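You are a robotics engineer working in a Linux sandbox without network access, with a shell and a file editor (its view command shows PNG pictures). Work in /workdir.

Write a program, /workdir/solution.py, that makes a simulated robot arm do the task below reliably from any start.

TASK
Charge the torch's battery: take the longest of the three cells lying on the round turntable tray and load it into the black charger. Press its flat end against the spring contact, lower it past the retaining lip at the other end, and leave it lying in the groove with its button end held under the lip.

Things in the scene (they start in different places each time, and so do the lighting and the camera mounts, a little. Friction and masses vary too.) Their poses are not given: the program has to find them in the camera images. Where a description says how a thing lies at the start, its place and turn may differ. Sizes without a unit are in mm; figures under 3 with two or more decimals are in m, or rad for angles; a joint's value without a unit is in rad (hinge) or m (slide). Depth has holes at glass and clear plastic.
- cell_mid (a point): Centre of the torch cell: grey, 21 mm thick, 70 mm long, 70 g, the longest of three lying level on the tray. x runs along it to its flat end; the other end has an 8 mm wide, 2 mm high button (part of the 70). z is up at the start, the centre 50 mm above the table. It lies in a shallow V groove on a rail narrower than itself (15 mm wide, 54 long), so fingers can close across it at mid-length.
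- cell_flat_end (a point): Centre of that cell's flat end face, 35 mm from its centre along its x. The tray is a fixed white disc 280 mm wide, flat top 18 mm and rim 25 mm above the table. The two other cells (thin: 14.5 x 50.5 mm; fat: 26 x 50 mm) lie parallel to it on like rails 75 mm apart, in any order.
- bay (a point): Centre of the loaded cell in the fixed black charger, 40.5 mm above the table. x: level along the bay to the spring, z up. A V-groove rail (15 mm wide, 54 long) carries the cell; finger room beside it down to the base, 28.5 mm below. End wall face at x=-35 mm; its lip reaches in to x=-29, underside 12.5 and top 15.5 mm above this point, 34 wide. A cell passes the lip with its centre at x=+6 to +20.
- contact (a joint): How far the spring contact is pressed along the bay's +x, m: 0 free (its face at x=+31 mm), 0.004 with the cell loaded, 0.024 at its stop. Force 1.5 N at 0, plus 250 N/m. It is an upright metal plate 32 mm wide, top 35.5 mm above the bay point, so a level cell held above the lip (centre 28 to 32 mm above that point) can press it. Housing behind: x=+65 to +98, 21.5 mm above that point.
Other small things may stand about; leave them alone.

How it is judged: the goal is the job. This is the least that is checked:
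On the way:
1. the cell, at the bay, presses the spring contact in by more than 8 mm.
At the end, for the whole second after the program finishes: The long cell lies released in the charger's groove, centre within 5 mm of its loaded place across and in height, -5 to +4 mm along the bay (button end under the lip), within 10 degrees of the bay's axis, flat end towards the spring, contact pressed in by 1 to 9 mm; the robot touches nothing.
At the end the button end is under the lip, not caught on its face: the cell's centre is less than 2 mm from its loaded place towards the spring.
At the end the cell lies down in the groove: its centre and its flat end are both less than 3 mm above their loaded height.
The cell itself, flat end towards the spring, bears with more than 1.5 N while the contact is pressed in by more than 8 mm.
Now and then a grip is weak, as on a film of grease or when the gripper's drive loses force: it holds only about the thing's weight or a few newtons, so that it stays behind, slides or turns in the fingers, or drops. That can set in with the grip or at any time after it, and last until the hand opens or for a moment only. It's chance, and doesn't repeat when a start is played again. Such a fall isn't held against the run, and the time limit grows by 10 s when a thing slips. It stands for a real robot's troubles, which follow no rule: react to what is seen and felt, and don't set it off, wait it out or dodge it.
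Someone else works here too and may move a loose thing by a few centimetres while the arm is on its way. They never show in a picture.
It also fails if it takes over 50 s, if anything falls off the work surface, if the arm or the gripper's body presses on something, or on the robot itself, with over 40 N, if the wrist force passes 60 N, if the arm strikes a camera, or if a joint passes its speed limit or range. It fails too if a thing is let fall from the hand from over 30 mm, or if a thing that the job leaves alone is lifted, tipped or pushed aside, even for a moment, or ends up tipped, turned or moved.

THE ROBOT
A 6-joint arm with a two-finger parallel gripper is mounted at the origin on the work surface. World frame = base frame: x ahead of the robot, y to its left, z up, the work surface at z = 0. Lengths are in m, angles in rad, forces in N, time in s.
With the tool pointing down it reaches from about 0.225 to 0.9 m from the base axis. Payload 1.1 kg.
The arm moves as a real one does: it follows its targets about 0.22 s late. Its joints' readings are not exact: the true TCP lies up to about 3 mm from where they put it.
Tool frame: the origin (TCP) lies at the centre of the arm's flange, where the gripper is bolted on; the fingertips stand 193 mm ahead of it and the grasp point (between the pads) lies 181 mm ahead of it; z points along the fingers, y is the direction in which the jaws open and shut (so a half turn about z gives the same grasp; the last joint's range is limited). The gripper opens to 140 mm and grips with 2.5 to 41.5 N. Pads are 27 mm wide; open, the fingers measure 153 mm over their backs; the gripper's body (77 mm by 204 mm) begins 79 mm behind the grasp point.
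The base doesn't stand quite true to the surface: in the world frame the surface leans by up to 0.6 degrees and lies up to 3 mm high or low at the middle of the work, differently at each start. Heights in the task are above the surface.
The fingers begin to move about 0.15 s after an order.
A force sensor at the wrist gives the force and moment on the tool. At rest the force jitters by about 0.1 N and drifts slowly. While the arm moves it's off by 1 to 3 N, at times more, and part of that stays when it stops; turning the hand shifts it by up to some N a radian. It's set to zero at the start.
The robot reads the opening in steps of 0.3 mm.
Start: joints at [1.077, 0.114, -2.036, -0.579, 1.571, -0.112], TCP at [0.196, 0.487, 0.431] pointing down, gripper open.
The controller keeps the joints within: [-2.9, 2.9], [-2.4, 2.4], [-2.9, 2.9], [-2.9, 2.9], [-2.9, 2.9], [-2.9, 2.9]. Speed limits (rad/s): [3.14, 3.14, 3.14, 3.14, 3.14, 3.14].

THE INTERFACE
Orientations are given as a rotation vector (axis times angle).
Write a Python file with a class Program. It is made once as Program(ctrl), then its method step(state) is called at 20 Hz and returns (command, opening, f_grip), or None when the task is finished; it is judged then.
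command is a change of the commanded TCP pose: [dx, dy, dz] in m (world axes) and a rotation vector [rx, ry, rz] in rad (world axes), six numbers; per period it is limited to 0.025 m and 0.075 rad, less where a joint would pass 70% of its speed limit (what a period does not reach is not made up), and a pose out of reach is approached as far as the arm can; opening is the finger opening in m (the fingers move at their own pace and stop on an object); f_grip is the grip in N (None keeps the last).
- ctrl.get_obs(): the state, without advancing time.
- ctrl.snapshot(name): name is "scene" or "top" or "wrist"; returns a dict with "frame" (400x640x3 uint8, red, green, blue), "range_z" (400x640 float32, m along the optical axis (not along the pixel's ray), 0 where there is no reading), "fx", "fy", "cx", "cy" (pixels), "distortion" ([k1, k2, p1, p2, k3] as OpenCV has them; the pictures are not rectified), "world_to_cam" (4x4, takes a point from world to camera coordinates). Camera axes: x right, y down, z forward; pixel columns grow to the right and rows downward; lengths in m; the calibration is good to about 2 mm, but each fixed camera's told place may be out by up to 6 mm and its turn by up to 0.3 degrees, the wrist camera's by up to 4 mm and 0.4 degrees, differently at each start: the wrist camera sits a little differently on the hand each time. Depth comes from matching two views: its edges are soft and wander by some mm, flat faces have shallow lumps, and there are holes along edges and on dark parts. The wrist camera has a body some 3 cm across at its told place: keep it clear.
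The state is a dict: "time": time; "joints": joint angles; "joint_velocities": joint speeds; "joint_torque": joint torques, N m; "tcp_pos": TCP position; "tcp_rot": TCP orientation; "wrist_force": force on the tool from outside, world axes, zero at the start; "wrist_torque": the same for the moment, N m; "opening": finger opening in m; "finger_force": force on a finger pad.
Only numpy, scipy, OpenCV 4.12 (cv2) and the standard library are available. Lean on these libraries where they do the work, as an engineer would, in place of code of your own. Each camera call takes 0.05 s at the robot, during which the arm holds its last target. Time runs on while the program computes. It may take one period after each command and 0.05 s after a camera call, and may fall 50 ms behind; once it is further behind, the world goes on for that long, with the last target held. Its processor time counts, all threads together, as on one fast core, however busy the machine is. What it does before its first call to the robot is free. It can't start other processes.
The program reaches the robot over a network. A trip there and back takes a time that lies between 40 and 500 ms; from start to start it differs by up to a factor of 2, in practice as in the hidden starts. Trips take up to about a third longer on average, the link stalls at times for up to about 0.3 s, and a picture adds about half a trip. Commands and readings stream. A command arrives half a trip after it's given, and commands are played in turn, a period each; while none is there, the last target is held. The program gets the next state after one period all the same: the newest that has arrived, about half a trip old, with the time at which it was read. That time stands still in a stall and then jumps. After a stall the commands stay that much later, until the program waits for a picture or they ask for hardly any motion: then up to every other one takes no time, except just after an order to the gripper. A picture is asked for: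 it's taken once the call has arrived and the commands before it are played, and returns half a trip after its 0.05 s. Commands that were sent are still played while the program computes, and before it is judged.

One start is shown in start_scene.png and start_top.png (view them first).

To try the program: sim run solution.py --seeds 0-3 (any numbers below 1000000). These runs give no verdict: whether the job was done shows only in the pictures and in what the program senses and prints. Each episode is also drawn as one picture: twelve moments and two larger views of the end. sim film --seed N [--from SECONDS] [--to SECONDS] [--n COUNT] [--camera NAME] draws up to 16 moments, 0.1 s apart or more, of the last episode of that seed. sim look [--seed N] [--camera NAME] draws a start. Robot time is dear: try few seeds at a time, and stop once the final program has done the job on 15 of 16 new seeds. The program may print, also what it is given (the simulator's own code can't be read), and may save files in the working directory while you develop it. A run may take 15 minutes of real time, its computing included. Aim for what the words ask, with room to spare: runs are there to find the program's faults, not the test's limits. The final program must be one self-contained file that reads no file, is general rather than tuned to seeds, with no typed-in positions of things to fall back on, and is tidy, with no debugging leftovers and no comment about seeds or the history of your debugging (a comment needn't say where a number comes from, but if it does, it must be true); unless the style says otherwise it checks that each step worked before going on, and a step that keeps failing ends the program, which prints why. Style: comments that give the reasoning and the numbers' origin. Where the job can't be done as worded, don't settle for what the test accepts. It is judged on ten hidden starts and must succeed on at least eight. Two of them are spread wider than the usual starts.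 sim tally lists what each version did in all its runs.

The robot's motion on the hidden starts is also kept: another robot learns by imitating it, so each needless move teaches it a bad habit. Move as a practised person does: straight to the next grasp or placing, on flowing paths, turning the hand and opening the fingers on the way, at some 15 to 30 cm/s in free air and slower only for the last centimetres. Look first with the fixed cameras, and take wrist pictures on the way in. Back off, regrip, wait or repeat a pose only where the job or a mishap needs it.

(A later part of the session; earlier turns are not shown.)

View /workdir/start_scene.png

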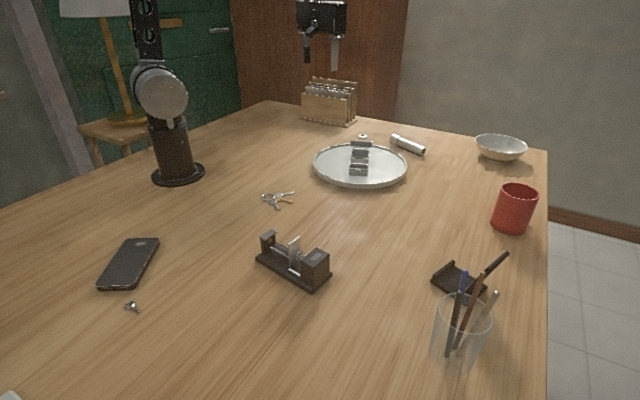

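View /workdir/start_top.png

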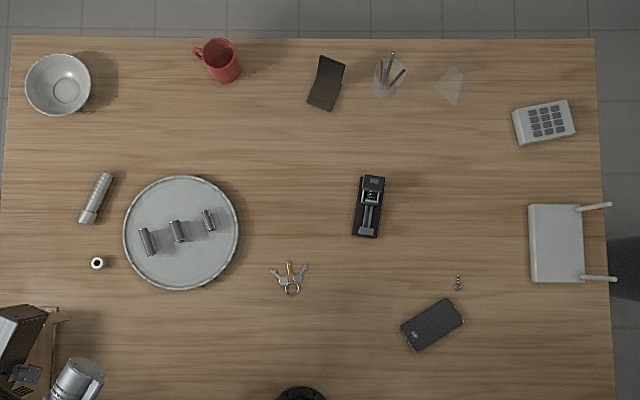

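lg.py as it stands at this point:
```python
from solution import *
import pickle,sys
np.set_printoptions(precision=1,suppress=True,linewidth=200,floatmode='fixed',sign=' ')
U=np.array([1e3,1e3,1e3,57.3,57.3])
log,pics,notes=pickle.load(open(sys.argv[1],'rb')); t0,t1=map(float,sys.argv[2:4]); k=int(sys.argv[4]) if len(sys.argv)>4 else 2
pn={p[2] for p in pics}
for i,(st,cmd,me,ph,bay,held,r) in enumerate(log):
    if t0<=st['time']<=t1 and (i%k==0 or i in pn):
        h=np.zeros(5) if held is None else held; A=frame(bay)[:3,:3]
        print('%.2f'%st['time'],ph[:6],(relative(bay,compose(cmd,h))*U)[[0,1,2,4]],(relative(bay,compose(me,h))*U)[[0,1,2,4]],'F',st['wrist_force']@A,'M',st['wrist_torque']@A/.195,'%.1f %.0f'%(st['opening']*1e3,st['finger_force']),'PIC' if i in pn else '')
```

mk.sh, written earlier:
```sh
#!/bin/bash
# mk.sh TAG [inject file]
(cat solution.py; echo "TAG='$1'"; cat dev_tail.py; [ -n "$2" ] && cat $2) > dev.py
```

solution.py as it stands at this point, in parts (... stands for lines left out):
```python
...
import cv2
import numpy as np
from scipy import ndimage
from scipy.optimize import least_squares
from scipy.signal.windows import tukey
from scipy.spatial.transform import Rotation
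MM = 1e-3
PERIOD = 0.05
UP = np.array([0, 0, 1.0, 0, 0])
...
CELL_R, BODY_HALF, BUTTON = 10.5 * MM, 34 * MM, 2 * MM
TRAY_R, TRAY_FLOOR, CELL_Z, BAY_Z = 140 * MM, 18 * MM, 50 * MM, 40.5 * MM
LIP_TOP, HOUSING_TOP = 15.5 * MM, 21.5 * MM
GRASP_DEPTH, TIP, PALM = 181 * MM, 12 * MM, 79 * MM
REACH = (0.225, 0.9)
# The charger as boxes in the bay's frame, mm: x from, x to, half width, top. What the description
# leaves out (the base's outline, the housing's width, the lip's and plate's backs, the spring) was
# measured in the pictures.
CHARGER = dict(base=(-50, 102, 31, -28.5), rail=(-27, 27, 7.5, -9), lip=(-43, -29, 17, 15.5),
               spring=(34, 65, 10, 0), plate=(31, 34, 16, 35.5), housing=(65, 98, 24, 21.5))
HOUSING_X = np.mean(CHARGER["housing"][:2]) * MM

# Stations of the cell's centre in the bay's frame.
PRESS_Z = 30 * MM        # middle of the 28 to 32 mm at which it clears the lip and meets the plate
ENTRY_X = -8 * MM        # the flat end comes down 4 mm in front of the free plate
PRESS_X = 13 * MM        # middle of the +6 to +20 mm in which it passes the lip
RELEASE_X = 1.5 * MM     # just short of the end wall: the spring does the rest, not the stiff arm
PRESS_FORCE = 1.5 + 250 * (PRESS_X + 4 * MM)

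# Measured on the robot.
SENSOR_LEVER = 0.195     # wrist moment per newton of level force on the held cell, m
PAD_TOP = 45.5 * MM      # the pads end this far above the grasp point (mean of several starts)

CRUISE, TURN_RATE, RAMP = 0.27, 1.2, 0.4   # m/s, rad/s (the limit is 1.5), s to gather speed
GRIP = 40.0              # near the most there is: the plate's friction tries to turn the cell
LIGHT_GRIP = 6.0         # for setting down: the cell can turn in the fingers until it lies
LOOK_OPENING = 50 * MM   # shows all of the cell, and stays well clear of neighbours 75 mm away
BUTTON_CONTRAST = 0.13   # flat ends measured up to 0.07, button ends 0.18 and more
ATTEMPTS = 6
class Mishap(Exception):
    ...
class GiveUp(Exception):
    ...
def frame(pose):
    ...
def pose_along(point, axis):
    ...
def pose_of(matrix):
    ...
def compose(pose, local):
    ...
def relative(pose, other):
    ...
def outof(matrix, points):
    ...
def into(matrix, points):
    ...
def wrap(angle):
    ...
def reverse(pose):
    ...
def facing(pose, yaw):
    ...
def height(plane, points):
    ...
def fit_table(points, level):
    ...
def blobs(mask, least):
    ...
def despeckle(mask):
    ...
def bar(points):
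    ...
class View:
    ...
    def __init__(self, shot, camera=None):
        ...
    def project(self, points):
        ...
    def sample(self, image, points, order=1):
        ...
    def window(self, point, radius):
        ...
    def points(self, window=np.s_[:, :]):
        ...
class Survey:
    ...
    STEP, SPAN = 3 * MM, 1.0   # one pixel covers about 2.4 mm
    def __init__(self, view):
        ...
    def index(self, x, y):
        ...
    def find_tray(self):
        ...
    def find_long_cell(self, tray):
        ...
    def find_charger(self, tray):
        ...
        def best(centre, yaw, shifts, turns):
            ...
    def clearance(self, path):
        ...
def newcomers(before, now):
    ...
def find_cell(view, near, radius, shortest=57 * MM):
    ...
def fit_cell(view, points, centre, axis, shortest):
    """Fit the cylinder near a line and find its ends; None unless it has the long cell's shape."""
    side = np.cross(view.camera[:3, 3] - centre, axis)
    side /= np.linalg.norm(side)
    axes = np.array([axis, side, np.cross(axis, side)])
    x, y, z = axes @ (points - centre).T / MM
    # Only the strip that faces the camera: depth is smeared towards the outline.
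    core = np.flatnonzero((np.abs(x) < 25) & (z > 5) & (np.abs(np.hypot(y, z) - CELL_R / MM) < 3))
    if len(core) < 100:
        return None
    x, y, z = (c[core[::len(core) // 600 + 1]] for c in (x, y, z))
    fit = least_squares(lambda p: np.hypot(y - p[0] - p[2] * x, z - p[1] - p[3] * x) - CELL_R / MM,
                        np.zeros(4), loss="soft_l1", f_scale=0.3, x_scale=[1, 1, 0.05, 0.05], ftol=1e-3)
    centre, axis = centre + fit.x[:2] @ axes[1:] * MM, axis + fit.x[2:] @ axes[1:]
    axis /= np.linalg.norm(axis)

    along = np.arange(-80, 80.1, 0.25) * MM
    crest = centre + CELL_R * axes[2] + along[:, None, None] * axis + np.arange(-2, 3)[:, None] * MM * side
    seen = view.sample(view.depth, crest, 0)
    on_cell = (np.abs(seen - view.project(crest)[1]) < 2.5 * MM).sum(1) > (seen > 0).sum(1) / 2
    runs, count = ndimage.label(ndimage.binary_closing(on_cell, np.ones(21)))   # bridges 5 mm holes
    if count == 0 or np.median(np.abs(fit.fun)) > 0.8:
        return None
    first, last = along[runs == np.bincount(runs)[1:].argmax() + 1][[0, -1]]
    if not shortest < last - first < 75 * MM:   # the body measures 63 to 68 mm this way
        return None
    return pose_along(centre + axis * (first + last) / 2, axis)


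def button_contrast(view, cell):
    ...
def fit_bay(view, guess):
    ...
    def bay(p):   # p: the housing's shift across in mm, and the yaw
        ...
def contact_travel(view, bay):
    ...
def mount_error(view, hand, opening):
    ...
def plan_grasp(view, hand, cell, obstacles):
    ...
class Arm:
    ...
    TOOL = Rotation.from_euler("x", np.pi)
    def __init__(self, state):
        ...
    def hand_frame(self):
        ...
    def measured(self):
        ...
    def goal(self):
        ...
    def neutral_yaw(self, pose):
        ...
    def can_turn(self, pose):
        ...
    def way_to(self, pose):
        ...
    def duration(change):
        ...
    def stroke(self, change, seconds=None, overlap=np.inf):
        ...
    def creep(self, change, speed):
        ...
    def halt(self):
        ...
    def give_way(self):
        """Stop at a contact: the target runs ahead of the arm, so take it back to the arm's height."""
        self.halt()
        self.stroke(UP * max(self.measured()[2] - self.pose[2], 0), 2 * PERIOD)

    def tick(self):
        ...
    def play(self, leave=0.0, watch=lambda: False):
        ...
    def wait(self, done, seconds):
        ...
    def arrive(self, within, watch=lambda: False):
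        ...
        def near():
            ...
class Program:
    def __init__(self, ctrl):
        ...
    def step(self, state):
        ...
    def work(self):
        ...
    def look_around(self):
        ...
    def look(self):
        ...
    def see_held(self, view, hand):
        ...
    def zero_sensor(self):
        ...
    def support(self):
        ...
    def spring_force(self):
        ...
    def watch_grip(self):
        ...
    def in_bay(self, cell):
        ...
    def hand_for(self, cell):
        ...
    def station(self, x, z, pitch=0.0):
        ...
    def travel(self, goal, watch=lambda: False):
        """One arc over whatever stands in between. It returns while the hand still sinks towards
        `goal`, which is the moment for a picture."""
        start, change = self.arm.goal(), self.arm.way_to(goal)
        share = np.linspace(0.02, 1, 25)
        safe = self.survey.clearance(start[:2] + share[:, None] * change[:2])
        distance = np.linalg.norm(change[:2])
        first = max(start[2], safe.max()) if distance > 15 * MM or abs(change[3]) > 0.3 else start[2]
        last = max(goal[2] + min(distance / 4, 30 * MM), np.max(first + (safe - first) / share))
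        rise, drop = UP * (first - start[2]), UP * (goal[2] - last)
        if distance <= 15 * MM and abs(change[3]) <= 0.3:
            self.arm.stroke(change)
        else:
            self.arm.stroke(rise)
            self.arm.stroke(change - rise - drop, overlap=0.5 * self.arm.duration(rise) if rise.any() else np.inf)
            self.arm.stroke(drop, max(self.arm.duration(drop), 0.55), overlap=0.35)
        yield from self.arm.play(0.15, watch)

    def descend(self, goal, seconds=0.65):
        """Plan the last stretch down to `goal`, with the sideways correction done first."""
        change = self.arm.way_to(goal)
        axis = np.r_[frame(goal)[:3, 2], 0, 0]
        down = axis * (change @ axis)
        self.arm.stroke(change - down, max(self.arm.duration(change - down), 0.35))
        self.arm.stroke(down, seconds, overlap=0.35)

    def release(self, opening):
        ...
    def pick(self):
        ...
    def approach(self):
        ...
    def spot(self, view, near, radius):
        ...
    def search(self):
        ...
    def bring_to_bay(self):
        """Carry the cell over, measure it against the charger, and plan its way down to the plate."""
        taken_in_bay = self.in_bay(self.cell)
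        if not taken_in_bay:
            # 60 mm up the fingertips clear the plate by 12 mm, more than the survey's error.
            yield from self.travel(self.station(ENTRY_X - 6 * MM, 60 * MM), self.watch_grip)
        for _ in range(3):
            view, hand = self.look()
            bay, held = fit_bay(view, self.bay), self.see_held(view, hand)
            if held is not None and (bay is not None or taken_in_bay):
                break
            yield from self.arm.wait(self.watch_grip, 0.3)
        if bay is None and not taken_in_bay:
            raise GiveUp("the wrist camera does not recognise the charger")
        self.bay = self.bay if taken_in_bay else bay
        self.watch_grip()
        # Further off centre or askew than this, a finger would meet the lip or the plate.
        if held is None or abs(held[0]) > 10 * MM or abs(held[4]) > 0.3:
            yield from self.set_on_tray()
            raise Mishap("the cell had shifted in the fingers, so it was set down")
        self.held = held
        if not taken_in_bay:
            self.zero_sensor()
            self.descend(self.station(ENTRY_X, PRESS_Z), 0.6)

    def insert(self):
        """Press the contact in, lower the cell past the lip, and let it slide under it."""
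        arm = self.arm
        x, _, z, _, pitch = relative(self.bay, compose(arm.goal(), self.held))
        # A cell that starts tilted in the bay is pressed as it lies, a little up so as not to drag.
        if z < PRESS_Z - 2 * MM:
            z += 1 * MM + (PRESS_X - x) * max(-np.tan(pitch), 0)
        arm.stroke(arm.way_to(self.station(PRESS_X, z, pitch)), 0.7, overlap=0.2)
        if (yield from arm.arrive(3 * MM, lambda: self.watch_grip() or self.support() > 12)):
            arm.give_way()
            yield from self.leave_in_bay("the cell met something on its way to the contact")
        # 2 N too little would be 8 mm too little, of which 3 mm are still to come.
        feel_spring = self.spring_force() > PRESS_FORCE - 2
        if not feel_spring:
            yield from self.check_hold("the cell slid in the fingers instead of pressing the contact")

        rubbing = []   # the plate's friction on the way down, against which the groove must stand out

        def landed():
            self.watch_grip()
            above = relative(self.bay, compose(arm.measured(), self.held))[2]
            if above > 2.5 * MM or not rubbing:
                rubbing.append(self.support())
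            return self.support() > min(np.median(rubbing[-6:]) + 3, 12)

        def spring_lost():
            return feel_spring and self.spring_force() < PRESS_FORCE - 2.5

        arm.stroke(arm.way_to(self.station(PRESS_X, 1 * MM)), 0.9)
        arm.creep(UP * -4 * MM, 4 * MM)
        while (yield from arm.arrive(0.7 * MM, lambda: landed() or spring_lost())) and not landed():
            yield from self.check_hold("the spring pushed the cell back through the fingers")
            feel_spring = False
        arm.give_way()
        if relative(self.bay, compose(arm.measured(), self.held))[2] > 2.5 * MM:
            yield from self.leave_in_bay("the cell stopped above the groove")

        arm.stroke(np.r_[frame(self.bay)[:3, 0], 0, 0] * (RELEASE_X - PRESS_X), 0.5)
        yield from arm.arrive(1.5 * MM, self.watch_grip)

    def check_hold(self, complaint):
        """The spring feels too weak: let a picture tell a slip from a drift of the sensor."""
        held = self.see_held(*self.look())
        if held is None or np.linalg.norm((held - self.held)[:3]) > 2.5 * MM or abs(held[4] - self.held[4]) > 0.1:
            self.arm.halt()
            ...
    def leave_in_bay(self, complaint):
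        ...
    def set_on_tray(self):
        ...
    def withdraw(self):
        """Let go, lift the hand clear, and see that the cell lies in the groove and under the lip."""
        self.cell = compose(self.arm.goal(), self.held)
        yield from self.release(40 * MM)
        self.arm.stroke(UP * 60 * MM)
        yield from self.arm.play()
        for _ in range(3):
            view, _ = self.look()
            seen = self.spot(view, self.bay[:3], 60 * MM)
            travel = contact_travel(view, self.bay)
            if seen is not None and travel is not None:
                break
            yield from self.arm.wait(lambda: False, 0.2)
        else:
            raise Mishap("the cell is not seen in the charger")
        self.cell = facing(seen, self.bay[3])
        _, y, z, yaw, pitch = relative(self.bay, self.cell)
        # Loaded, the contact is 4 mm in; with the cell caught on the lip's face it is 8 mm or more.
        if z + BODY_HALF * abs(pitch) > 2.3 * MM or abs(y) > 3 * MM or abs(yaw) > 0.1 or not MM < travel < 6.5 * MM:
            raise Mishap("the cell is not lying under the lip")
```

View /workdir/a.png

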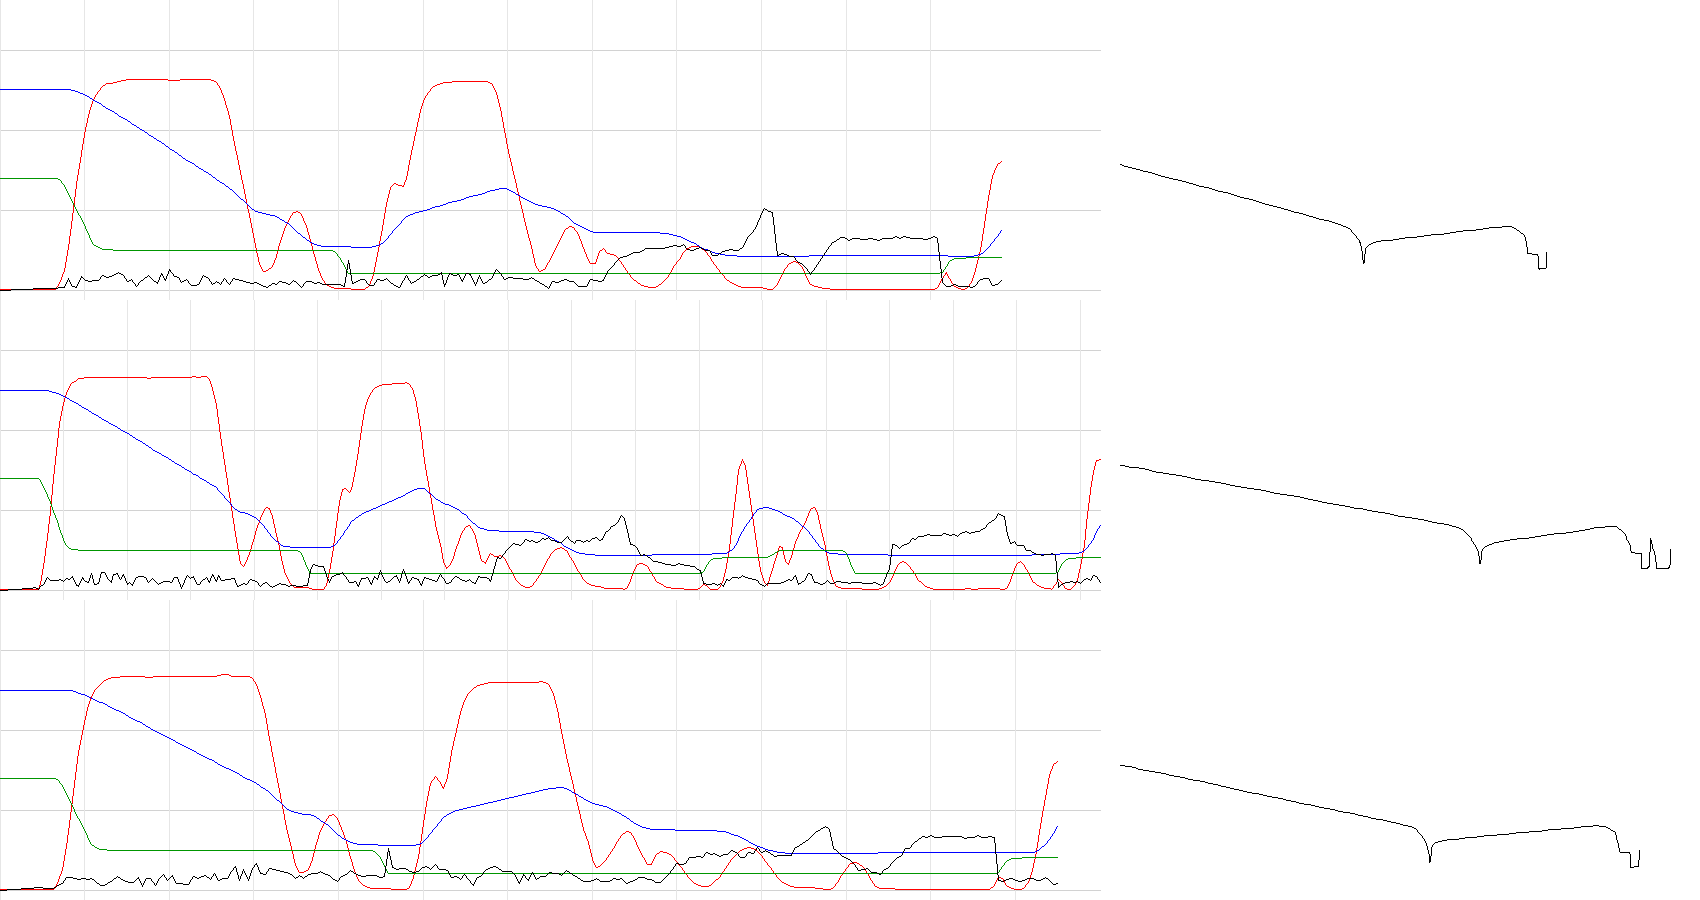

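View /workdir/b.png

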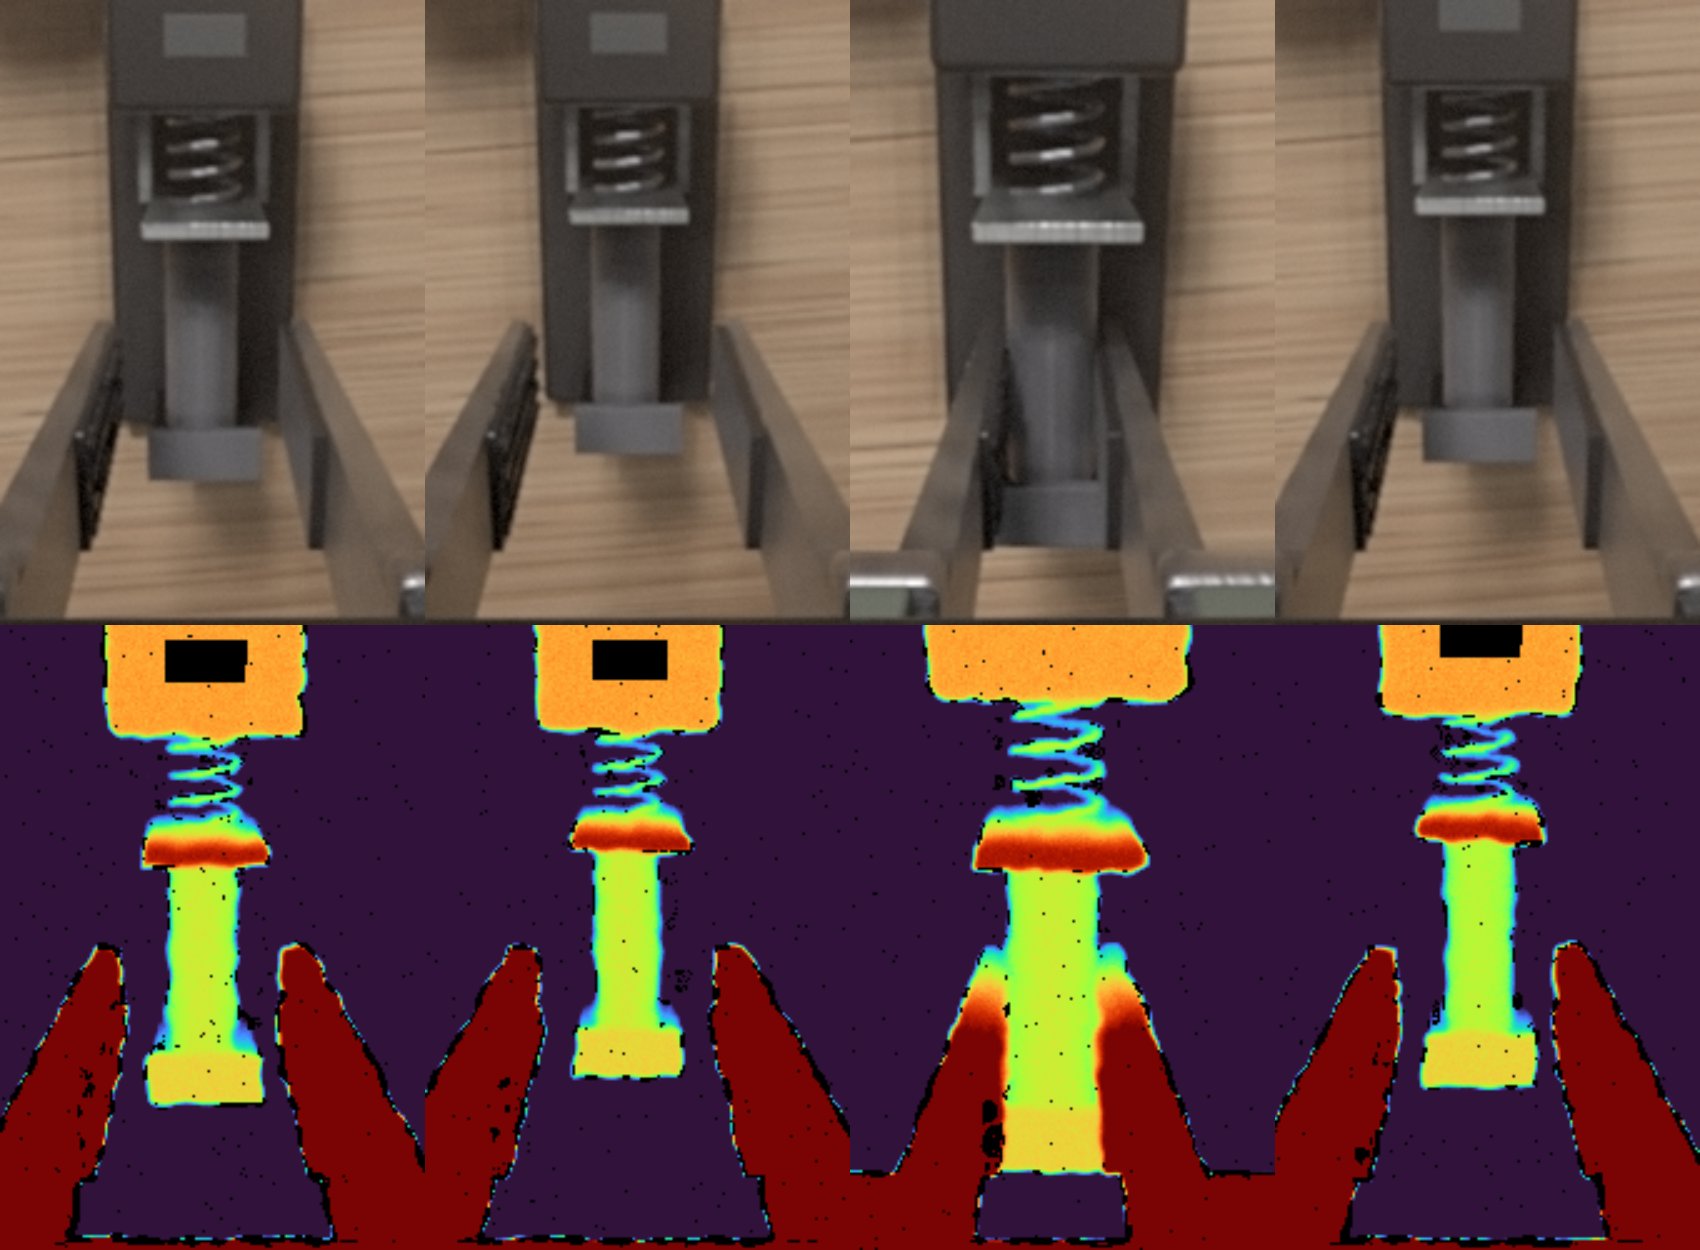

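```bash
cd /workdir; cat > ed.py <<'E'
def edit(*pairs):
    s=open('solution.py').read()
    for a,b in pairs:
        assert s.count(a)==1,(s.count(a),a)
        s=s.replace(a,b)
    open('solution.py','w').write(s)
E
python3 - <<'E'
from ed import edit
edit(
('''    crest = centre + CELL_R * axes[2] + along[:, None, None] * axis + np.arange(-2, 3)[:, None] * MM * side
    seen = view.sample(view.depth, crest, 0)
    on_cell = (np.abs(seen - view.project(crest)[1]) < 2.5 * MM).sum(1) > (seen > 0).sum(1) / 2
''','''    across = np.array([-14, -2, -1, 0, 1, 2, 14]) * MM
    crest = centre + CELL_R * axes[2] + along[:, None, None] * axis + across[:, None] * side
    seen = view.sample(view.depth, crest, 0)
    level = np.abs(seen - view.project(crest)[1]) < 2.5 * MM
    # What is level with the crest on both sides as well, such as the charger's lip, is too wide.
    on_cell = (level[:, 1:-1].sum(1) > (seen[:, 1:-1] > 0).sum(1) / 2) & ~(level[:, 0] & level[:, -1])
'''),
("plate=(31, 34, 16, 35.5)","plate=(31, 35, 16, 35.5)"),("spring=(34, 65","spring=(35, 65"),
('''        """Stop at a contact: the target runs ahead of the arm, so take it back to the arm's height."""
        self.halt()
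        self.stroke(UP * max(self.measured()[2] - self.pose[2], 0), 2 * PERIOD)
''','''        """Stop at a contact from below. The target runs ahead of the arm, so take it back, but only
        to 2 mm under the arm: with less the arm, which gives about 4 N/mm, creeps up off the contact."""
        self.halt()
        self.stroke(UP * max(self.measured()[2] - 2 * MM - self.pose[2], 0), 2 * PERIOD)
'''),
("RELEASE_X = 1.5 * MM     # just short of the end wall: the spring does the rest, not the stiff arm","RELEASE_X = 1 * MM       # just short of the end wall: the spring does the rest"),
("if above > 2.5 * MM or not rubbing","if above > 4 * MM or not rubbing"),
('''self.station(PRESS_X, 1 * MM)), 0.9)
        arm.creep(UP * -4 * MM, 4 * MM)''','''self.station(PRESS_X, 0)), 0.9)
        arm.creep(UP * -4 * MM, 6 * MM)'''),
("self.held))[2] > 2.5 * MM:","self.held))[2] > 4 * MM:"),
('''        arm.stroke(np.r_[frame(self.bay)[:3, 0], 0, 0] * (RELEASE_X - PRESS_X), 0.5)
        yield from arm.arrive(1.5 * MM, self.watch_grip)
''','''        # The cell stays pressed into the groove as it slides back: the lip clears it by only 2 mm.
        axis = frame(self.bay)[:3, 0]
        arm.stroke(np.r_[axis, 0, 0] * (RELEASE_X - PRESS_X), 0.5)
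        yield from arm.wait(lambda: self.watch_grip() or (arm.measured() - arm.goal())[:3] @ axis < 2.5 * MM, 1.5)
'''),
("yield from self.arm.play(0.15, watch)","yield from self.arm.play(0.2, watch)"),
("max(self.arm.duration(drop), 0.55), overlap=0.35)","max(self.arm.duration(drop), 0.6), overlap=0.35)"),
("seconds=0.65):","seconds=0.55):"),("PRESS_Z), 0.6)","PRESS_Z))"),
("not MM < travel < 6.5 * MM","not 2 * MM < travel < 6.5 * MM"),
)
E
./mk.sh b; sim run dev.py --seeds 3-8 | grep -v picture:
```

```text
seed 3: ran (13.32 s)
  peaks (forces smoothed over 0.04 s; joint_speed as a share of its limit): {'wrist_N': 12.23, 'joint_speed': 0.24}
  printed:
        mount_error [0.  0.5 1.2]
    0.00 pick held None cell [ 423.2 -153.9   50.    -2.6   -0. ] bay [597.9 118.8  40.5 -17.    0. ]
        find_cell [ 424.  -148.    48.    -3.6   -0.7]
        button_contrast 0.041
        plan_grasp (array([0., 0., 0., 0., 0.]), 0.049)
    4.81 bring_to_bay held [ 0.  0.  0.  0. -0.]
        fit_bay [593.8 121.1  40.9 -14.1  -0.4]
        find_cell [578.7 111.4 121.9 -15.9  -0.2]
    6.71 insert held [-0.1 -0.4 -0.9  0.  -0. ]
    10.87 withdraw held [-0.1 -0.4 -0.9  0.  -0. ]
        find_cell [593.  121.1  41.  -13.9  -0.8]
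        contact_travel 5.2
    The cell is loaded.
    final cell in bay [-0.8 -0.2  0.2  0.3 -0.3]
    /workdir/data/b_419_-154.pkl
seed 4: ran (12.08 s)
  peaks (forces smoothed over 0.04 s; joint_speed as a share of its limit): {'wrist_N': 11.47, 'joint_speed': 0.16}
  printed:
        mount_error [ 0.   0.5 -4.9]
    0.00 pick held None cell [637.5 156.3  50.  -12.8  -0. ] bay [ 554.5 -128.    40.5  -13.     0. ]
        find_cell [640.  159.1  52.9 -10.7   0.4]
        button_contrast 0.032
        plan_grasp (array([0., 0., 0., 0., 0.]), 0.049)
    4.29 bring_to_bay held [ 0.  0.  0.  0. -0.]
        fit_bay [ 552.8 -122.7   44.2  -13.6    0.3]
        find_cell [ 546.2 -114.6  123.   -12.    -0.4]
    6.10 insert held [-0.1 -0.4 -0.6  0.  -0.2]
    9.65 withdraw held [-0.1 -0.4 -0.6  0.  -0.2]
        find_cell [ 552.3 -122.5   44.8  -14.3    0.2]
        contact_travel 4.8
    The cell is loaded.
    final cell in bay [-0.6  0.1  0.6 -0.7 -0.1]
    /workdir/data/b_626_82.pkl
seed 5: ran (14.37 s)
  peaks (forces smoothed over 0.04 s; joint_speed as a share of its limit): {'wrist_N': 13.22, 'joint_speed': 0.23}
  printed:
        mount_error [ 0.  -0.3 -2. ]
    0.00 pick held None cell [ 593.5 -304.    50.     8.1   -0. ] bay [534.3 324.   40.5 -22.    0. ]
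        find_cell [ 607.  -304.1   49.2   12.2    0.4]
        button_contrast 0.0
        plan_grasp (array([0., 0., 0., 0., 0.]), 0.049)
    5.42 bring_to_bay held [ 0. -0.  0. -0.  0.]
        fit_bay [533.2 321.4  44.7 -20.1   0.2]
        find_cell [523.4 316.5 122.8 -21.6  -0.8]
    8.53 insert held [-0.3 -0.5 -1.7 -0.  -0.7]
    12.01 withdraw held [-0.3 -0.5 -1.7 -0.  -0.7]
        find_cell [533.6 320.9  45.  -19.6   0. ]
        contact_travel 5.4
    The cell is loaded.
    final cell in bay [ 0.5 -0.3  0.3  0.5 -0.2]
    /workdir/data/b_587_-235.pkl
seed 6: ran (12.35 s)
  peaks (forces smoothed over 0.04 s; joint_speed as a share of its limit): {'wrist_N': 9.17, 'joint_speed': 0.17}
  printed:
        mount_error [ 0.  -0.6  2. ]
    0.00 pick held None cell [555.7 320.5  50.   26.7  -0. ] bay [ 483.8 -244.9   40.5   -8.     0. ]
        find_cell [558.2 325.5  54.9  22.    0.7]
        button_contrast 0.032
        plan_grasp (array([0., 0., 0., 0., 0.]), 0.049)
    3.72 bring_to_bay held [ 0. -0.  0. -0. -0.]
        fit_bay [ 486.3 -239.5   44.7   -6.9    0.4]
        find_cell [ 472.2 -230.7  122.2   -7.1   -0.4]
    6.52 insert held [-0.4 -0.4 -1.6  0.  -0.2]
    9.92 withdraw held [-0.4 -0.4 -1.6  0.  -0.2]
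        find_cell [ 485.8 -239.7   45.3   -6.1    0.1]
        contact_travel 5.0
    The cell is loaded.
    final cell in bay [-0.5 -0.2  0.6  0.8 -0.3]
    /workdir/data/b_584_254.pkl
seed 7: ran (13.63 s)
  peaks (forces smoothed over 0.04 s; joint_speed as a share of its limit): {'wrist_N': 10.21, 'joint_speed': 0.22}
  printed:
        mount_error [0.  1.7 0.4]
    0.00 pick held None cell [ 547.6 -273.5   50.   -28.6   -0. ] bay [504.2 140.1  40.5  14.    0. ]
        find_cell [ 546.8 -269.6   51.3  -24.7    0.1]
        button_contrast 0.0
        plan_grasp (array([0., 0., 0., 0., 0.]), 0.049)
    5.33 bring_to_bay held [ 0. -0. -0. -0. -0.]
        fit_bay [499.1 139.8  44.7  15.6  -0.3]
        find_cell [492.9 125.  122.2  12.5  -0.2]
    7.58 insert held [ 0.1 -0.7 -1.2 -0.  -0.1]
    10.98 withdraw held [ 0.1 -0.7 -1.2 -0.  -0.1]
        find_cell [500.3 140.3  45.2  16.2  -0.5]
        contact_travel 5.9
    The cell is loaded.
    final cell in bay [ 1.3  0.2  0.6  0.6 -0.3]
    /workdir/data/b_544_-274.pkl
seed 8: ran (12.8 s)
  peaks (forces smoothed over 0.04 s; joint_speed as a share of its limit): {'wrist_N': 9.98, 'joint_speed': 0.15}
  printed:
        mount_error [0.  2.  0.1]
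    0.00 pick held None cell [534.1 347.9  50.    2.3  -0. ] bay [ 594.5 -306.5   40.5   -5.     0. ]
        find_cell [531.8 354.5  50.9   5.9   0.8]
        button_contrast 0.034
        plan_grasp (array([0., 0., 0., 0., 0.]), 0.049)
    3.80 bring_to_bay held [-0.  0.  0. -0.  0.]
        fit_bay [ 592.6 -298.2   41.4   -4.3    0.1]
        find_cell [ 579.7 -293.5  122.3   -4.8   -0.8]
    6.95 insert held [-0.6 -0.6 -1.3  0.  -0.7]
    10.36 withdraw held [-0.6 -0.6 -1.3  0.  -0.7]
        find_cell [ 591.2 -297.1   41.7   -5.1   -0.1]
        contact_travel 4.5
    The cell is loaded.
    final cell in bay [-1.5  0.9  0.2 -0.8 -0.2]
    /workdir/data/b_538_278.pkl
6 run
```

```bash
cd /workdir; cat > t5.py <<'E'
from solution import *
import pickle,glob
np.set_printoptions(precision=1,suppress=True,linewidth=200)
U=np.array([1e3,1e3,1e3,57.3,57.3])
for f in sorted(glob.glob('data/[ab]_*.pkl')):
    log,pics,notes=pickle.load(open(f,'rb'))
    A=Arm(log[0][0]); X=np.linalg.inv(A.hand_frame())@View(pics[2][1]).camera; out=[]
    for k,op in ((2,.1397),(3,.05),(5,.04)):
        v=View(pics[k][1]); H=v.camera@np.linalg.inv(X)
        x,y,z=into(H,v.points()).T*1e3; m=(np.abs(y)<15)&(z>85)&(z<125)&(x>24)&(x<32)
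        out.append(np.r_[mount_error(v,H,op)[1:]*1e3,np.median(z[m]),np.std(z[m]),m.sum()])
    b=log[-1][4]; v=View(pics[4][1]); b1=fit_bay(v,b); b2=fit_bay(View(pics[5][1]),b)
    print(f,*out,relative(b1,b2)*U)
E
python3 t5.py; python3 lg.py data/b_419_-154.pkl 7.8 11.5
```

```text
data/a_503_104.pkl [-0.1 -1.6  nan  nan  0. ] [-0.2 -1.8  nan  nan  0. ] [-0.2 -1.8  nan  nan  0. ] [-0.3 -0.   0.   0.2 -0. ]
data/a_563_-124.pkl [3.4 0.6 nan nan 0. ] [3.1 0.2 nan nan 0. ] [ 3.1 -0.1  nan  nan  0. ] [ 0.4 -0.2  0.  -0.1 -0. ]
data/a_641_74.pkl [-0.7  0.8  nan  nan  0. ] [-1.   0.6  nan  nan  0. ] [-0.9  0.1  nan  nan  0. ] [-0.3 -0.   0.1 -0.5  0. ]
data/b_419_-154.pkl [  0.5   1.2 113.1   2.5   2. ] [  0.2   0.4 116.6   1.3   3. ] [ -0.1   0.8 115.4   0.    1. ] [ 0.1  0.8 -0.  -1.4  0. ]
data/b_538_278.pkl [2.  0.1 nan nan 0. ] [ 1.8 -0.4  nan  nan  0. ] [ 1.6 -0.5  nan  nan  0. ] [-0.6  0.4  0.1 -0.6  0. ]
data/b_544_-274.pkl [1.7 0.4 nan nan 0. ] [  1.4   0.1 110.9   0.    1. ] [1.2 0.1 nan nan 0. ] [ 0.6  0.   0.  -0.  -0. ]
data/b_584_254.pkl [ -0.6   2.  114.8   0.    1. ] [-0.8  2.3  nan  nan  0. ] [-0.9  2.2  nan  nan  0. ] [ 0.2 -0.2  0.1 -0.3  0. ]
data/b_587_-235.pkl [  -0.3   -2.   110.6    5.5 8996. ] [  -0.5   -2.3  110.4    5.5 8504. ] [  -0.6   -2.2  110.7    5.5 8963. ] [ 0.5  0.3 -0.1 -0.5  0. ]
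data/b_626_82.pkl [  0.5  -4.9 114.1   2.7   4. ] [  0.1  -5.1 115.8   1.6   7. ] [  0.1  -5.2 112.7   3.    8. ] [-0.2 -0.4  0.3 -0.1 -0. ]
7.87 insert [14.0  0.0 30.0 -0.0] [ 1.2  0.8 30.8 -0.1] F [-2.2 -0.9 -0.3] M [-0.0  2.1 -0.1] 20.4 24 
7.97 insert [14.0  0.0 30.0 -0.0] [ 5.8  0.6 30.4 -0.0] F [-3.0 -0.1 -0.2] M [ 0.1  2.9 -0.2] 20.4 40 
8.07 insert [14.0  0.0 30.0 -0.0] [ 9.6  0.4 30.1 -0.0] F [-3.5  0.0 -0.2] M [ 0.3  3.7 -0.1] 20.4 40 
8.17 insert [14.0  0.0 29.9 -0.0] [ 11.8   0.3  30.0   0.0] F [-4.3  0.2 -0.6] M [ 0.7  4.3 -0.1] 20.4 40 
8.27 insert [14.0  0.0 28.7 -0.0] [ 12.8   0.3  30.0   0.0] F [-4.6  0.5 -0.7] M [ 0.9  4.6 -0.1] 20.4 40 
8.37 insert [14.0  0.0 25.6 -0.0] [ 13.2   0.2  30.1   0.0] F [-4.7  0.5 -1.1] M [ 1.2  4.8 -0.1] 20.4 40 
8.47 insert [14.0  0.0 20.7 -0.0] [13.5  0.2 30.0 -0.0] F [-4.7  0.4 -0.3] M [ 0.8  4.8 -0.0] 20.4 40 
8.57 insert [14.0  0.0 15.0 -0.0] [13.8 -0.2 29.1  0.0] F [-4.7 -0.2 -0.3] M [ 0.1  5.0 -0.1] 20.4 40 
8.67 insert [14.0  0.0  9.3 -0.0] [14.4 -0.2 27.0 -0.1] F [-5.0 -0.3  0.4] M [ 0.0  5.0 -0.2] 20.4 40 
8.77 insert [14.0  0.0  4.4 -0.0] [14.9 -0.0 23.1 -0.1] F [-5.4  0.0  0.1] M [-0.1  5.3 -0.1] 20.4 40 
8.87 insert [14.0  0.0  1.3 -0.0] [15.0  0.0 18.1 -0.1] F [-5.3 -0.6 -0.3] M [ 0.0  5.0 -0.1] 20.4 40 
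8.97 insert [14.0 -0.0 -0.5 -0.0] [14.9 -0.0 12.5 -0.1] F [-4.1 -0.3 -0.5] M [ 0.0  5.0 -0.2] 20.4 40 
9.07 insert [14.0 -0.0 -1.1 -0.0] [14.5 -0.1  7.3 -0.1] F [-4.6  0.4 -0.2] M [ 0.2  4.9 -0.1] 20.4 40 
9.17 insert [14.0 -0.0 -1.7 -0.0] [14.3 -0.2  3.5 -0.1] F [-4.5 -0.1  0.2] M [ 0.1  4.8 -0.2] 20.4 40 
9.27 insert [14.0 -0.0 -2.3 -0.0] [14.3 -0.2  1.3 -0.1] F [-5.0 -0.2 -0.1] M [-0.1  4.9 -0.2] 20.4 40 
9.37 insert [13.8 -0.0 -2.0 -0.0] [14.7 -0.3  0.5 -0.2] F [-7.1 -2.2  4.8] M [-1.9  7.0 -0.0] 20.4 40 
9.47 insert [11.9 -0.0 -1.5 -0.0] [15.1 -0.4  0.4 -0.3] F [-7.4 -3.0  6.9] M [-2.7  7.8  0.0] 20.4 40 
9.57 insert [ 8.0  0.0 -1.5 -0.0] [15.5 -0.5  0.4 -0.3] F [-8.0 -3.5  9.2] M [-3.2  8.7 -0.1] 20.4 40 
9.67 insert [ 4.0  0.0 -1.5 -0.0] [15.5 -0.5  0.4 -0.4] F [-6.9 -2.9  8.3] M [-2.6  7.5 -0.1] 20.4 40 
9.77 insert [ 2.2  0.0 -1.5 -0.0] [15.0 -0.5  0.4 -0.4] F [-2.9  0.1  4.8] M [ 0.3  3.7 -0.2] 20.4 40 
9.87 insert [ 2.0  0.0 -1.5 -0.0] [12.3 -0.5  0.4 -0.4] F [-2.5  1.1  4.8] M [ 1.3  3.1 -0.3] 20.4 40 
9.97 insert [ 2.0  0.0 -1.5 -0.0] [ 8.6 -0.5  0.4 -0.4] F [-1.4  0.1  4.2] M [ 0.9  2.2 -0.2] 20.4 40 
10.07 insert [ 2.0  0.0 -1.5 -0.0] [ 6.1 -0.4  0.3 -0.4] F [-0.9  0.6  4.7] M [ 0.5  1.4 -0.2] 20.4 40 
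10.17 insert [ 2.0  0.0 -1.5 -0.0] [ 5.0 -0.4  0.3 -0.4] F [ 0.0  0.4  4.4] M [ 0.6  0.3 -0.3] 20.4 40 
10.27 insert [ 2.0  0.0 -1.5 -0.0] [ 5.0 -0.4  0.4 -0.4] F [ 3.6  0.7  1.9] M [ 1.2 -3.3 -0.3] 20.4 40 
10.37 insert [ 2.0  0.0 -1.5 -0.0] [ 4.9 -0.4  0.4 -0.4] F [ 5.4  0.8  1.5] M [ 1.2 -5.3 -0.1] 20.4 40 
10.47 insert [ 2.0  0.0 -1.5 -0.0] [ 4.9 -0.4  0.4 -0.4] F [ 6.0  0.8  1.5] M [ 1.1 -5.7 -0.2] 20.4 40 
10.57 insert [ 2.0  0.0 -1.5 -0.0] [ 4.9 -0.4  0.4 -0.4] F [ 6.0  0.9  1.5] M [ 1.2 -5.7 -0.2] 20.4 40 
10.67 insert [ 2.0  0.0 -1.5 -0.0] [ 4.9 -0.4  0.4 -0.4] F [ 6.2  0.6  1.5] M [ 1.2 -5.9 -0.2] 20.4 40 
10.77 insert [ 2.0  0.0 -1.5 -0.0] [ 4.9 -0.4  0.4 -0.4] F [ 6.1  0.8  1.5] M [ 1.1 -5.8 -0.3] 20.4 40 
10.87 withdr [ 2.0  0.0 -1.5 -0.0] [ 4.9 -0.4  0.4 -0.4] F [ 6.1  0.7  1.2] M [ 1.2 -5.8 -0.2] 20.4 40 
10.97 withdr [ 2.0  0.0 -1.5 -0.0] [ 4.9 -0.4  0.4 -0.4] F [ 6.1  0.8  1.5] M [ 1.2 -5.8 -0.2] 20.4 40 
11.07 withdr [ 2.0  0.0 -1.5 -0.0] [ 4.9 -0.4  0.4 -0.4] F [ 6.0  0.8  1.4] M [ 1.2 -5.7 -0.2] 20.4 40 
11.17 withdr [ 2.0  0.0 -1.5 -0.0] [ 3.0 -0.8 -0.9 -0.2] F [-0.4 -0.4 -0.3] M [-0.1  0.1 -0.0] 27.8 0 
11.27 withdr [ 2.0  0.0  1.0 -0.0] [ 1.1 -1.0 -2.0  0.0] F [-0.2 -0.5 -0.5] M [-0.0  0.0 -0.1] 38.5 0 
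11.37 withdr [ 2.1  0.0 11.3 -0.0] [ 1.0 -0.8 -2.0  0.0] F [ 0.0 -0.2 -0.2] M [ 0.0 -0.1  0.0] 39.8 0 
11.47 withdr [ 2.2  0.0 28.5 -0.0] [ 0.9 -0.7 -2.0  0.1] F [-0.2 -0.3 -0.6] M [-0.1 -0.0 -0.0] 40.0 0 
numpy/_core/fromnumeric.py:3860: RuntimeWarning: Mean of empty slice.
  return _methods._mean(a, axis=axis, dtype=dtype,
numpy/_core/_methods.py:144: RuntimeWarning: invalid value encountered in scalar divide
  ret = ret.dtype.type(ret / rcount)
numpy/_core/_methods.py:222: RuntimeWarning: Degrees of freedom <= 0 for slice
  ret = _var(a, axis=axis, dtype=dtype, out=out, ddof=ddof,
numpy/_core/_methods.py:180: RuntimeWarning: invalid value encountered in divide
  arrmean = um.true_divide(arrmean, div, out=arrmean,
numpy/_core/_methods.py:214: RuntimeWarning: invalid value encountered in scalar divide
  ret = ret.dtype.type(ret / rcount)
```

```bash
cd /workdir; cat > t6.py <<'E'
from solution import *
import pickle,glob,sys
np.set_printoptions(precision=1,suppress=True,linewidth=200)
for f in sorted(sum([glob.glob(g) for g in sys.argv[1:]],[])):
    log,pics,notes=pickle.load(open(f,'rb')); R=[]
    for st,cmd,me,ph,bay,held,r in log:
        if ph=='insert':
            A=frame(bay)[:3,:3]; R.append(np.r_[relative(bay,compose(me,held))[[0,2]]*1e3,st['wrist_torque']@A[:,1]/.195,st['wrist_force'][2],st['finger_force'],st['time']])
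        elif R: break
    if not R: continue
    R=np.array(R); z0=np.median(R[:6,2]); m=(R[:,0]>1)&(R[:,1]>10)&(R[:,1]<32)
    ff=[(round(l[0]['time'],2),round(l[0]['finger_force'],1)) for l in log if l[3] in('insert','bring_to_bay') and l[0]['finger_force']<35]
    k=np.argmax(R[:,3])
    print(f,'F line',np.round(np.polyfit(R[m,0]+3,R[m,2]-z0,1),2),'M0 %.1f'%z0,'max x %.1f'%R[:,0].max(),'end x,z,F,Fz',R[-1,:4],'peakFz',R[k,[1,3]],'dur %.1f'%(R[-1,5]-R[0,5]),ff[:14])
E
python3 t6.py 'data/[ab]_*.pkl'; python3 lg.py data/b_419_-154.pkl 7.3 8.0 1
```

```text
data/a_503_104.pkl F line [0.2 0.8] M0 -0.1 max x 15.1 end x,z,F,Fz [ 4.9  1.6 -6.4 -3.1] peakFz [0.3 6.8] dur 4.8 [(4.12, 31.5), (4.37, 19.5), (4.42, 18.5), (4.47, 18.3), (4.52, 18.3), (4.57, 18.3), (4.62, 18.3), (4.67, 18.3), (4.72, 18.3), (4.77, 18.3), (4.81, 18.3), (4.87, 18.3), (4.92, 18.3), (4.97, 18.3)]
data/a_563_-124.pkl F line [0.2 1.1] M0 -0.0 max x 15.3 end x,z,F,Fz [ 3.4  2.   2.3 -0.8] peakFz [0.6 5.2] dur 4.1 []
data/a_641_74.pkl F line [0.2 0.7] M0 -0.1 max x 15.4 end x,z,F,Fz [ 4.5  2.3 -5.8 -2.2] peakFz [0.8 5.2] dur 4.8 [(4.59, 31.6), (4.79, 33.5), (4.84, 23.3), (4.89, 22.3), (4.94, 22.2), (4.99, 22.2), (5.04, 22.1), (5.09, 22.1), (5.14, 22.1), (5.19, 22.1), (5.24, 22.1), (5.29, 22.1), (5.34, 22.1), (5.39, 22.1)]
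data/b_419_-154.pkl F line [0.2 1. ] M0 -0.0 max x 15.5 end x,z,F,Fz [ 4.9  0.4 -5.7  1.6] peakFz [0.4 9.2] dur 4.1 [(4.81, 31.6), (5.06, 25.7), (5.11, 24.3), (5.16, 24.2), (5.21, 24.2), (5.26, 24.2), (5.31, 24.2), (5.36, 24.2), (5.4, 24.2), (5.46, 24.2), (5.51, 24.2), (5.56, 24.2), (5.61, 24.2), (5.66, 24.2)]
data/b_538_278.pkl F line [0.2 1. ] M0 -0.1 max x 15.7 end x,z,F,Fz [4.7 0.5 1.1 5.3] peakFz [0.4 6.6] dur 3.4 [(4.0, 23.0), (4.05, 20.8), (4.1, 20.6), (4.15, 20.6), (4.2, 20.5), (4.25, 20.5), (4.3, 20.5), (4.35, 20.5), (4.4, 20.5), (4.45, 20.5), (4.5, 20.5), (4.55, 20.5), (4.6, 20.5), (4.65, 20.5)]
data/b_544_-274.pkl F line [0.2 1.2] M0 -0.0 max x 15.9 end x,z,F,Fz [4.6 0.6 1.8 5.4] peakFz [0.4 7. ] dur 3.4 [(5.33, 33.1)]
data/b_584_254.pkl F line [0.2 1.4] M0 -0.1 max x 15.4 end x,z,F,Fz [4.6 0.4 1.9 4.8] peakFz [0.2 6.2] dur 3.3 [(3.72, 31.5)]
data/b_587_-235.pkl F line [0.2 1.2] M0 -0.2 max x 15.0 end x,z,F,Fz [4.5 0.2 1.4 4.8] peakFz [0.7 9.3] dur 3.4 []
data/b_626_82.pkl F line [0.2 1.7] M0 -0.1 max x 15.5 end x,z,F,Fz [4.7 0.8 1.3 5.4] peakFz [0.7 8.2] dur 3.5 []
7.32 insert [-5.4  0.0 30.3 -0.0] [-6.0 -0.6 54.7 -0.1] F [-0.3 -0.6 -0.7] M [-0.1 -0.1  0.0] 20.4 24 
7.32 insert [-3.9  0.0 30.0 -0.0] [-6.0 -0.6 54.7 -0.1] F [-0.3 -0.6 -0.7] M [-0.1 -0.1  0.0] 20.4 24 
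7.42 insert [-1.8  0.0 30.0 -0.0] [-6.4 -0.4 45.7 -0.0] F [-0.1 -0.1 -1.4] M [ 0.0 -0.1 -0.0] 20.4 24 
7.47 insert [ 0.7  0.0 30.0 -0.0] [-6.6 -0.4 41.3 -0.0] F [ 0.2  0.1 -0.9] M [-0.0 -0.0 -0.0] 20.4 24 
7.52 insert [ 3.5  0.0 30.0 -0.0] [-6.7 -0.4 37.6  0.0] F [ 0.6 -0.1 -2.1] M [-0.0 -0.0 -0.0] 20.4 24 
7.57 insert [ 6.3  0.0 30.0 -0.0] [-6.7 -0.4 35.0  0.0] F [ 0.2 -0.5 -1.7] M [-0.1 -0.0  0.0] 20.4 24 
7.62 insert [ 8.8  0.0 30.0 -0.0] [-6.5 -0.3 33.2  0.0] F [ 0.1 -0.4 -1.0] M [-0.1  0.0  0.0] 20.4 24 
7.67 insert [10.9  0.0 30.0 -0.0] [-6.3 -0.2 31.8  0.1] F [-0.3 -0.7 -1.0] M [-0.1  0.1  0.0] 20.4 24 
7.72 insert [12.4  0.0 30.0 -0.0] [-5.4  0.1 31.0  0.1] F [-0.4 -0.8 -1.2] M [-0.1  0.1 -0.0] 20.4 24 
7.77 insert [13.4  0.0 30.0 -0.0] [-3.5  0.5 30.8 -0.0] F [-0.3 -0.5 -1.1] M [-0.1  0.1 -0.0] 20.4 24 
7.82 insert [13.9  0.0 30.0 -0.0] [-0.9  0.9 31.1 -0.1] F [-1.0 -1.0 -0.1] M [-0.1  1.4 -0.1] 20.4 24 
7.87 insert [14.0  0.0 30.0 -0.0] [ 1.2  0.8 30.8 -0.1] F [-2.2 -0.9 -0.3] M [-0.0  2.1 -0.1] 20.4 24 
7.92 insert [14.0  0.0 30.0 -0.0] [ 3.5  0.7 30.5 -0.1] F [-2.7 -0.5 -0.3] M [-0.0  2.4 -0.1] 20.4 40 
7.97 insert [14.0  0.0 30.0 -0.0] [ 5.8  0.6 30.4 -0.0] F [-3.0 -0.1 -0.2] M [ 0.1  2.9 -0.2] 20.4 40
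```

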